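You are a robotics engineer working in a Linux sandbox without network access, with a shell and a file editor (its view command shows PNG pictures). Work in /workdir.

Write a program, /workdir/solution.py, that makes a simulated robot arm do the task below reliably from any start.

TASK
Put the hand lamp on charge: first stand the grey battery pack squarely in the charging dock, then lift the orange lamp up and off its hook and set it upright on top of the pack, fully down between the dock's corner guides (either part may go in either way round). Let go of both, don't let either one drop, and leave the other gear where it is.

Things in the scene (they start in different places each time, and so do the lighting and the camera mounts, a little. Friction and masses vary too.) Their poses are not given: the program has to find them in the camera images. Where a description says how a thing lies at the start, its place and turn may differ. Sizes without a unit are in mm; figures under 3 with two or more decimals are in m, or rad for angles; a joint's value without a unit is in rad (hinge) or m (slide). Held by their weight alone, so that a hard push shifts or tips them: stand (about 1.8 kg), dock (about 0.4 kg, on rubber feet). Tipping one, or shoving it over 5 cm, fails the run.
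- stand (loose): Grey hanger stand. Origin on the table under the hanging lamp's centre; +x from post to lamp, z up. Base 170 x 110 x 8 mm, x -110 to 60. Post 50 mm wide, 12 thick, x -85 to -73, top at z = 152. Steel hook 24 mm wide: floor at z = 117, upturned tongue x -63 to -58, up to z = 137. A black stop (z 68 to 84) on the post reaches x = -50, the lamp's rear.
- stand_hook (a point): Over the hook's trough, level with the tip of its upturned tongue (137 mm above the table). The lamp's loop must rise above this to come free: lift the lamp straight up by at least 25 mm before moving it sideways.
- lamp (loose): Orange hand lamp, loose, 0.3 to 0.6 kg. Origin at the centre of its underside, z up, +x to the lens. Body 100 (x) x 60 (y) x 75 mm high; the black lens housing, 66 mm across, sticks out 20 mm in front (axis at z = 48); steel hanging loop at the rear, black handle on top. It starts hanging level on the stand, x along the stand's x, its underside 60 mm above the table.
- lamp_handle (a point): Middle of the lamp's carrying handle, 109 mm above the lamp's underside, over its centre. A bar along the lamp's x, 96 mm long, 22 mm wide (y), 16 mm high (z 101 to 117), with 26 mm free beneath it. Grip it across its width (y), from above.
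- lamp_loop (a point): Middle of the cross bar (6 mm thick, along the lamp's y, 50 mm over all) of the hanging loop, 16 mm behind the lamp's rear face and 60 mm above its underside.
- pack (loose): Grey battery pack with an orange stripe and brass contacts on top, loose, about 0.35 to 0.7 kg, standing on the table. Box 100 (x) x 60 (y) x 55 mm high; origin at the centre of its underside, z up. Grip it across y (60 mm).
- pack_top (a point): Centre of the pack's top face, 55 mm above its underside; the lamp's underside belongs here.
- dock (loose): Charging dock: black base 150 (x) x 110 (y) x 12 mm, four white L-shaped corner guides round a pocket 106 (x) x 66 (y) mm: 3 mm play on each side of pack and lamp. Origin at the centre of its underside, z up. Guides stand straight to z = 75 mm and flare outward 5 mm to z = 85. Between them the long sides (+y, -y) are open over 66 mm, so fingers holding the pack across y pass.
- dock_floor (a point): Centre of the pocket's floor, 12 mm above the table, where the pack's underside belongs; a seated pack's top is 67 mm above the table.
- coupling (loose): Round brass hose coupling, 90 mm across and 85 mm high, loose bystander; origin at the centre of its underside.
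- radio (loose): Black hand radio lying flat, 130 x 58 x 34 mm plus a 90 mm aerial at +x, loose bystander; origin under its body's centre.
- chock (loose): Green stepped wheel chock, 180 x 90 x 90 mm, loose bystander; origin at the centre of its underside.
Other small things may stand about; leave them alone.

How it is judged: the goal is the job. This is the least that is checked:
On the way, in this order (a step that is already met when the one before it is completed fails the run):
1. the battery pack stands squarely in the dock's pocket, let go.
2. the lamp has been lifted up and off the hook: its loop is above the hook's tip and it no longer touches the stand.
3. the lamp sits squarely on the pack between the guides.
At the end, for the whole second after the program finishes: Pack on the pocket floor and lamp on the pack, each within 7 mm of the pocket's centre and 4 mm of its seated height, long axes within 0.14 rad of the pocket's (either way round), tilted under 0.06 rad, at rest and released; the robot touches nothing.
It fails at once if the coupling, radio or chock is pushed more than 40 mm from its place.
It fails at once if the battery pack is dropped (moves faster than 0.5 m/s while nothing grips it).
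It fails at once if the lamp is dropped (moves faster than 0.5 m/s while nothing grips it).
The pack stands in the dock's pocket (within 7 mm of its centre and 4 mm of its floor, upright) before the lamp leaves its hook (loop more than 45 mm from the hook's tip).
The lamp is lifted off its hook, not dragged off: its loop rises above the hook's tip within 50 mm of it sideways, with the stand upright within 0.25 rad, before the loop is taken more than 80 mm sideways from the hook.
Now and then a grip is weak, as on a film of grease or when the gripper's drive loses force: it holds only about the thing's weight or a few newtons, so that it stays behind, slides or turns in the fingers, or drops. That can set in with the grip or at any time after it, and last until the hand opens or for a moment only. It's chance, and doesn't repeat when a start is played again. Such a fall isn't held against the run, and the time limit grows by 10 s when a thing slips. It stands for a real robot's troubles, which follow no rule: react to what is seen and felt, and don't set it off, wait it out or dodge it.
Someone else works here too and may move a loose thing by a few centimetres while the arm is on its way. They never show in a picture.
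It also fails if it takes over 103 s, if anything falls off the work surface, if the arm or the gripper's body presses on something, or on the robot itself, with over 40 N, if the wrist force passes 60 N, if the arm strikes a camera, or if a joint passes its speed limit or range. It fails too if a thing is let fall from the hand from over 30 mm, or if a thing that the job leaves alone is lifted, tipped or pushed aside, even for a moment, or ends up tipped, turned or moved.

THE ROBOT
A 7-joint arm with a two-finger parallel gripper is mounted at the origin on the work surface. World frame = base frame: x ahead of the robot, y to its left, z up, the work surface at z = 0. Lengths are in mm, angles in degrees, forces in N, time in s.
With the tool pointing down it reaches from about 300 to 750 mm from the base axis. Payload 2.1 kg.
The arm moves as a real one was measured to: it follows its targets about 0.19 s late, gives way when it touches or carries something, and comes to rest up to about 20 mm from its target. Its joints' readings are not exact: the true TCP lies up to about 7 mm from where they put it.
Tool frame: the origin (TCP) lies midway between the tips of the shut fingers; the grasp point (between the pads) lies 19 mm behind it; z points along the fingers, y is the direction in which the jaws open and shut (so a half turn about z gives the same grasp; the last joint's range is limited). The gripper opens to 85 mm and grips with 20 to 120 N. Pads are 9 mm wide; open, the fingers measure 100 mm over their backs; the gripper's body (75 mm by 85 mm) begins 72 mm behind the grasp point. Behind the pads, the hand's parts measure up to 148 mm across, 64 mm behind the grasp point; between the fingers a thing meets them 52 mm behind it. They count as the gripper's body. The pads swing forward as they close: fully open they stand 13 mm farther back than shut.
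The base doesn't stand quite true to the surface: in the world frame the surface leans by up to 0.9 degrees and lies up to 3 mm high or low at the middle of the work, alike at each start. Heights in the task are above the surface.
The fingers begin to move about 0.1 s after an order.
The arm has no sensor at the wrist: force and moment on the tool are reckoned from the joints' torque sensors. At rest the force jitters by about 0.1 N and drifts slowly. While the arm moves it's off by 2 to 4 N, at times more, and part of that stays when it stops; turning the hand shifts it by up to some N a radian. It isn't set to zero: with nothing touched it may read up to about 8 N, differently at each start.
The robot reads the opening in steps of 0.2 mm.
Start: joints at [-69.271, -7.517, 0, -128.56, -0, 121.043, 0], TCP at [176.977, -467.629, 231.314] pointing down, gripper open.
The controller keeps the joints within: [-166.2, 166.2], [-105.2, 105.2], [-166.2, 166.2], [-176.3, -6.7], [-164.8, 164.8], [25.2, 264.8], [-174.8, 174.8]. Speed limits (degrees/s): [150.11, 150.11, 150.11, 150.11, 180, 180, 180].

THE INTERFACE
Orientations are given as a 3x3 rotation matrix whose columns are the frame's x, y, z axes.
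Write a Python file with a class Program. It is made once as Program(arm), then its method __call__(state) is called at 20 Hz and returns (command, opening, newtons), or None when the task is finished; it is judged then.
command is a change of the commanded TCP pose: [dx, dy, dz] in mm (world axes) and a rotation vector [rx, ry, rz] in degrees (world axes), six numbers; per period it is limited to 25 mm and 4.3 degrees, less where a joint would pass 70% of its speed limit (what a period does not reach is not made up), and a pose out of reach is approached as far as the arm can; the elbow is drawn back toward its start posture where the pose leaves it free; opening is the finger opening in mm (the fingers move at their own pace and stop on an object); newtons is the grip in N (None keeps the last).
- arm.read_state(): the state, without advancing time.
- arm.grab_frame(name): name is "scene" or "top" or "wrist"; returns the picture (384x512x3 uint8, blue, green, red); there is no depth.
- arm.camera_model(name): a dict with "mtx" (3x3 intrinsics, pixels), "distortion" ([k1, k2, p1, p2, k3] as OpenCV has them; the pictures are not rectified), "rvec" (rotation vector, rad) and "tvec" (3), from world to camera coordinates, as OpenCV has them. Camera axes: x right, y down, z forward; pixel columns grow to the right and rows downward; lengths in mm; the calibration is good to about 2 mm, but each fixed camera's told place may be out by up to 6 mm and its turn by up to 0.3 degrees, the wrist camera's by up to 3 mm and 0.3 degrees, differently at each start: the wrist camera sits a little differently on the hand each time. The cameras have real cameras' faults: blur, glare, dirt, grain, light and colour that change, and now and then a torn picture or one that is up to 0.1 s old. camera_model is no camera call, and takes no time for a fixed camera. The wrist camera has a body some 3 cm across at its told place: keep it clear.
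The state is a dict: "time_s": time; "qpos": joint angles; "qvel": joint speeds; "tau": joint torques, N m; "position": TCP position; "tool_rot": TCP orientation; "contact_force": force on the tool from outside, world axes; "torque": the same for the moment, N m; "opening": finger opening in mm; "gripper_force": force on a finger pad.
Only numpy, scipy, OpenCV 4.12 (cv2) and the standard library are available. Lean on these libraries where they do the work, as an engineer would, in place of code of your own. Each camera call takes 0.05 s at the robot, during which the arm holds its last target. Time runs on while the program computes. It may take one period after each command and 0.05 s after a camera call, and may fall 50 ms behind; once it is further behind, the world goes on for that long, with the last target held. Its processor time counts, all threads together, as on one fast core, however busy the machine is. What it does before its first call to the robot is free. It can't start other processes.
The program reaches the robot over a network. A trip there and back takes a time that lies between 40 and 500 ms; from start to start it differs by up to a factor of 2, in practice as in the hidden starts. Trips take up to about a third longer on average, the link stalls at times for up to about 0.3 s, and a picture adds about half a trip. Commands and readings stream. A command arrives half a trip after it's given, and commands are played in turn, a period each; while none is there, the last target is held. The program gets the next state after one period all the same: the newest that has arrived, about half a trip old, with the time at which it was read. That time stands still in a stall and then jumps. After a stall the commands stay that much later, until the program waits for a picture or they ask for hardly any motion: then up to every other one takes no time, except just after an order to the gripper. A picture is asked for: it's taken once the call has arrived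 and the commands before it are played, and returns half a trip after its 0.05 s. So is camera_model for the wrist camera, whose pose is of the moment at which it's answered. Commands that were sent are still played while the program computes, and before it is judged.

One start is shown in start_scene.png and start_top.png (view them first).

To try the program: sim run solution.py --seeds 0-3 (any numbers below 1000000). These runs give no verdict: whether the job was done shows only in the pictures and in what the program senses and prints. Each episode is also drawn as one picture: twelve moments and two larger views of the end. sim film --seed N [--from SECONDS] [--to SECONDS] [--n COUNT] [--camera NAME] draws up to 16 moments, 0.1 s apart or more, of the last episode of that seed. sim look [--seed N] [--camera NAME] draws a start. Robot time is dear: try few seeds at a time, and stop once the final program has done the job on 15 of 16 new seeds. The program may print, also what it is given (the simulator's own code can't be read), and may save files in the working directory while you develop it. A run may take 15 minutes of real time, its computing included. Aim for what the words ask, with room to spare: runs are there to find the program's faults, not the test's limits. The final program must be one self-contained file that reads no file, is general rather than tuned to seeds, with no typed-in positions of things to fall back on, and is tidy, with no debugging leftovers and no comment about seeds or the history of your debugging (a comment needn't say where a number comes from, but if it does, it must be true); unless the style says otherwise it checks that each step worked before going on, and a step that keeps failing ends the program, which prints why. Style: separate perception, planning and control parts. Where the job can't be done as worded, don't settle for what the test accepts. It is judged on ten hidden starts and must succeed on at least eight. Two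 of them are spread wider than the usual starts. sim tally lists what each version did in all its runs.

View /workdir/start_scene.png

View /workdir/start_top.png

```bash
cd /workdir; ls -la; sim --help; sim run --help; sim look --help; sim film --help; nproc; python3 -V
```

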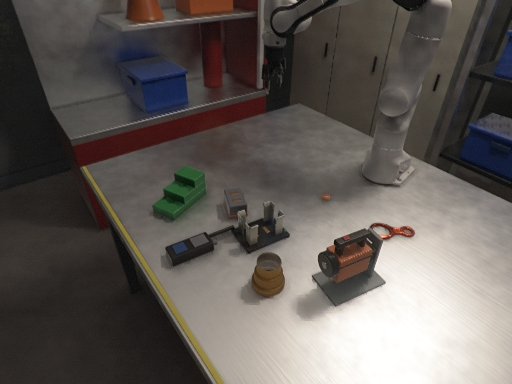

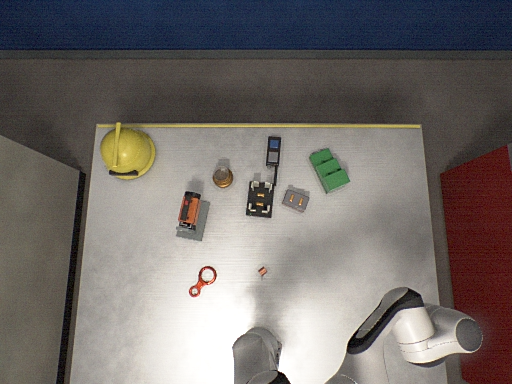

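```text
total 584
drwxr-xr-x  3 agent agent   4096 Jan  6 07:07 .
drwxr-xr-x 23 root  root    4096 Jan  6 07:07 ..
drwxr-xr-x  2 agent agent   4096 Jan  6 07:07 pics
-rw-r--r--  1 agent agent 253476 Jan  1  1970 start_scene.png
-rw-r--r--  1 agent agent 329831 Jan  1  1970 start_top.png
usage: sim [-h] {run,look,film,tally} ...

positional arguments:
  {run,look,film,tally}

options:
  -h, --help            show this help message and exit
usage: sim run [-h] [--seeds SEEDS] [--film] program

positional arguments:
  program

options:
  -h, --help     show this help message and exit
  --seeds SEEDS
  --film
usage: sim look [-h] [--seed SEED] [--camera CAMERA]

options:
  -h, --help       show this help message and exit
  --seed SEED
  --camera CAMERA
usage: sim film [-h] [--seed SEED] [--from START] [--to STOP] [--n N]
                [--camera CAMERA]

options:
  -h, --help       show this help message and exit
  --seed SEED
  --from START
  --to STOP
  --n N
  --camera CAMERA
4
Python 3.13.15
```

```bash
cd /workdir; for s in 1 2 3 4 5 6; do sim look --seed $s; done; sim look --seed 1 --camera wrist; ls -la pics; sim tally; pip list 2>/dev/null
```

```text
picture: /workdir/pics/look_1.png
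picture: /workdir/pics/look_2.png
picture: /workdir/pics/look_3.png
picture: /workdir/pics/look_4.png
picture: /workdir/pics/look_5.png
picture: /workdir/pics/look_6.png
picture: /workdir/pics/look_7.png
total 1968
drwxr-xr-x 2 agent agent   4096 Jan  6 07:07 .
drwxr-xr-x 3 agent agent   4096 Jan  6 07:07 ..
-rw-r--r-- 1 agent agent 246957 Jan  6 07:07 look_1.png
-rw-r--r-- 1 agent agent 255063 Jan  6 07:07 look_2.png
-rw-r--r-- 1 agent agent 252006 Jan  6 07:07 look_3.png
-rw-r--r-- 1 agent agent 245917 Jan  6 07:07 look_4.png
-rw-r--r-- 1 agent agent 422131 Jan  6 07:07 look_5.png
-rw-r--r-- 1 agent agent 302782 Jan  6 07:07 look_6.png
-rw-r--r-- 1 agent agent 265858 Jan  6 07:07 look_7.png
no runs yet
```

```bash
cd /workdir; python3 -c "
import cv2,numpy as np
im=[cv2.imread(f'pics/look_{i}.png') for i in range(1,8)]
print([i.shape for i in im])
cv2.imwrite('m.png',np.vstack([np.hstack(im[:3]),np.hstack(im[3:6])]))
"
```

View /workdir/m.png

View /workdir/pics/look_7.png

```text
[(384, 512, 3), (384, 512, 3), (384, 512, 3), (384, 512, 3), (384, 512, 3), (384, 512, 3), (384, 512, 3)]
```

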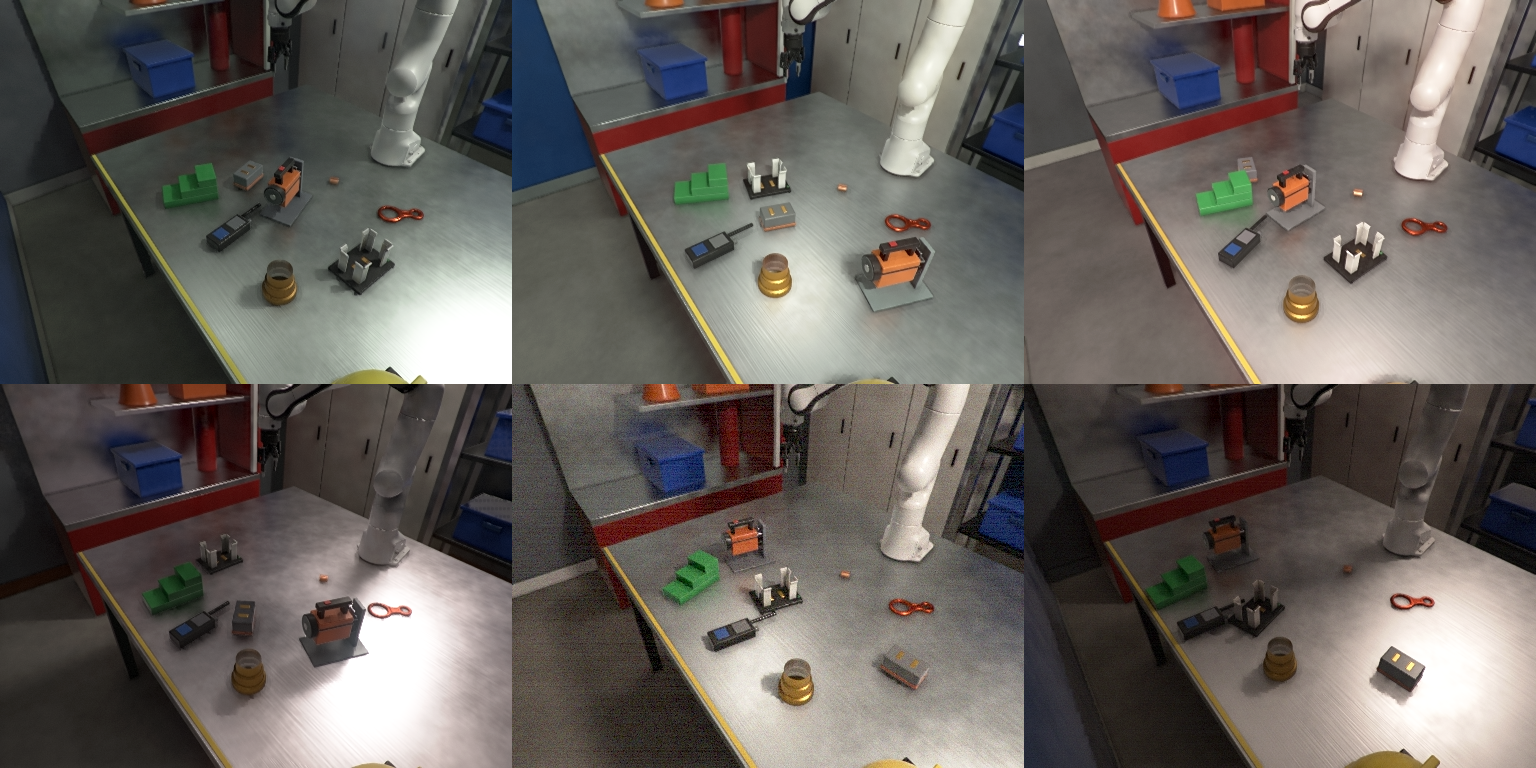

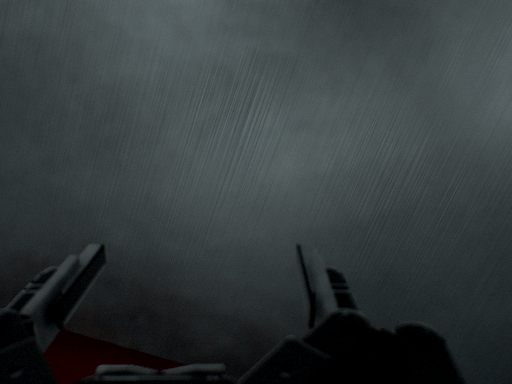

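```bash
cd /workdir; mkdir -p dev data; cat > dev/probe0.py <<'E'
import numpy as np, cv2, pickle, time, os
from scipy.spatial.transform import Rotation as Ro
np.set_printoptions(precision=3,suppress=True,linewidth=200)
class Program:
    def __init__(s,arm):
        s.arm=arm; s.g=s.run(); s.log=[]; s.shots=[]
    def __call__(s,st):
        s.st=st; s.log.append((dict(st),getattr(s,'p',None)))
        return next(s.g,None)
    def shot(s,n):
        t0=s.arm.read_state()['time_s']
        im=s.arm.grab_frame(n); t1=s.arm.read_state()['time_s']; m=s.arm.camera_model(n); st=s.arm.read_state()
        print(n,t0,t1,st['time_s'])
        s.shots.append((n,im,m,dict(st)))
        return m,st
    def move(s,p,R,T,op=85):
        p0,R0=s.p.copy(),s.R.copy(); rv=Ro.from_matrix(R@R0.T).as_rotvec(); n=int(T*20)
        for i in range(1,n+1):
            u=i/n; u=u*u*(3-2*u)
            pn=p0+(p-p0)*u; Rn=Ro.from_rotvec(rv*u).as_matrix()@R0
            c=np.r_[pn-s.p,Ro.from_matrix(Rn@s.R.T).as_rotvec(degrees=True)]
            s.p,s.R=pn,Rn
            yield c,op,40
        for i in range(16): yield np.zeros(6),op,40
        print('err',s.st['position']-s.p,Ro.from_matrix(s.st['tool_rot']@s.R.T).as_rotvec(degrees=True),s.st['contact_force'],s.st['qpos'])
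    def run(s):
        print(s.st)
        s.p=np.array(s.st['position']); s.R=np.array(s.st['tool_rot']); 
        for n in('top','scene','wrist'):
            m,st=s.shot(n); print(m)
            R=cv2.Rodrigues(np.array(m['rvec']))[0]; c=-R.T@np.array(m['tvec']).ravel(); print(c,R.T)
        print(st['tool_rot'].T@(c-st['position']),st['tool_rot'].T@R.T)
        R0=s.R.copy()
        Rz=lambda a:Ro.from_euler('z',a,degrees=True).as_matrix()
        for p,a,T in [((450,-200,300),69,2.5),((450,0,300),69,1.5),((450,220,300),69,1.5),((500,220,220),100,1.5),((500,0,220),69,1.5),((500,-200,220),30,1.5)]:
            yield from s.move(np.array(p,float),Rz(a)@R0,T)
            s.shot('wrist')
        s.shot('top');s.shot('scene')
        pickle.dump((s.shots,s.log),open('/workdir/data/p0_%d.pkl'%len(os.listdir('/workdir/data')),'wb'))
E
sim run dev/probe0.py --seeds 1
```

```text
seed 1: ran (19.23 s)
  peaks (forces smoothed over 0.04 s; joint_speed as a share of its limit): {'wrist_N': 0.75, 'joint_speed': 0.17}
  printed:
    {'time_s': 0.0, 'qpos': array([ -69.27 ,   -7.029,    0.   , -128.516,    0.   ,  121.049,   -0.   ]), 'qvel': array([-0.084, -0.007,  0.091,  0.084,  0.064,  0.073,  0.03 ]), 'tau': array([  0.427, -28.94 ,   0.304,  23.524,   0.741,   2.31 ,  -0.045]), 'position': array([ 176.796, -467.142,  227.417]), 'tool_rot': array([[ 0.354, -0.935, -0.003],
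           [-0.935, -0.354,  0.007],
           [-0.008, -0.   , -1.   ]]), 'contact_force': array([ 0.067, -3.761, -1.274]), 'torque': array([ 0.008, -0.004, -0.008]), 'gripper_force': 0.0, 'opening': 85.491}
    top 0.0 0.1583 0.1583
    {'mtx': array([[313.928,   0.   , 257.972],
           [  0.   , 313.528, 191.516],
           [  0.   ,   0.   ,   1.   ]]), 'distortion': array([-0.054,  0.061, -0.001, -0.   , -0.021]), 'rvec': array([ 2.15 , -2.114,  0.238]), 'tvec': array([ -42.08,  609.85, 1217.92])}
    [ 363.988    2.663 1313.211] [[ 0.014 -0.981  0.193]
     [-0.999 -0.019 -0.027]
     [ 0.03  -0.192 -0.981]]
    scene 0.1583 0.375 0.375
    {'mtx': array([[345.691,   0.   , 259.223],
           [  0.   , 345.253, 191.729],
           [  0.   ,   0.   ,   1.   ]]), 'distortion': array([-0.056,  0.064,  0.001,  0.001, -0.021]), 'rvec': array([ 0.839,  2.508, -1.193]), 'tvec': array([ 514.248, -150.245, 1349.235])}
    [1068.169  624.015  759.658] [[-0.806  0.395 -0.44 ]
     [ 0.591  0.501 -0.632]
     [-0.029 -0.77  -0.638]]
    wrist 0.375 0.5833 0.6917
    {'mtx': array([[391.672,   0.   , 253.028],
           [  0.   , 391.672, 173.652],
           [  0.   ,   0.   ,   1.   ]]), 'distortion': array([0., 0., 0., 0., 0.]), 'rvec': array([-2.807, -0.514, -0.077]), 'tvec': array([ -21.961, -513.679,  263.585])}
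    [ 167.633 -381.33   400.391] [[ 0.935  0.339  0.103]
     [ 0.354 -0.896 -0.269]
     [ 0.001  0.288 -0.958]]
    [ -84.822  -21.798 -172.319] [[-0.001  0.955  0.295]
     [-1.    -0.    -0.001]
     [-0.001 -0.295  0.955]]
    err [ 2.029 -0.44  -3.341] [-0.106 -1.15  -0.925] [ 1.799  2.968 -1.839] [ -35.75   -12.132   10.922 -123.572    2.689  112.321  -24.864]
    wrist 3.9917 4.2083 4.3167
    err [ 9.133 -1.202 -0.973] [ 0.527 -0.545  0.943] [ 2.536  2.49  -1.423] [ -14.788  -18.152   12.944 -128.799    4.858  111.09    -4.889]
    wrist 6.6167 6.8417 6.95
    err [-1.917 -1.357 -2.21 ] [ 0.674 -0.053  0.789] [ 2.321  1.996 -1.123] [   8.55   -11.015   15.945 -121.821    4.052  111.091   22.23 ]
    wrist 9.2417 9.4583 9.575
    err [-6.016 -1.29  -1.579] [ 0.424  0.75  -1.096] [ 1.323  3.43  -1.815] [  17.436    0.72     6.169 -120.692    0.662  120.46    -6.373]
    wrist 11.875 12.0917 12.1917
    err [ 3.371  0.978 -2.064] [0.693 1.081 0.846] [ 1.511  2.687 -1.751] [   6.112   -4.965   -6.216 -127.374    0.165  120.912   -0.739]
    wrist 14.5 14.7167 14.8333
    err [-3.717  0.83  -1.93 ] [-0.013  0.051  1.069] [ 0.958 -0.958 -0.794] [ -11.959   -0.559   -9.927 -122.405   -0.005  121.392   16.318]
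    wrist 17.1333 17.35 17.4583
    top 17.4583 17.6667 17.6667
    scene 17.6667 17.8833 17.8833
seed 1 drawn, picture: /workdir/pics/film_1_1.png
1 run
```

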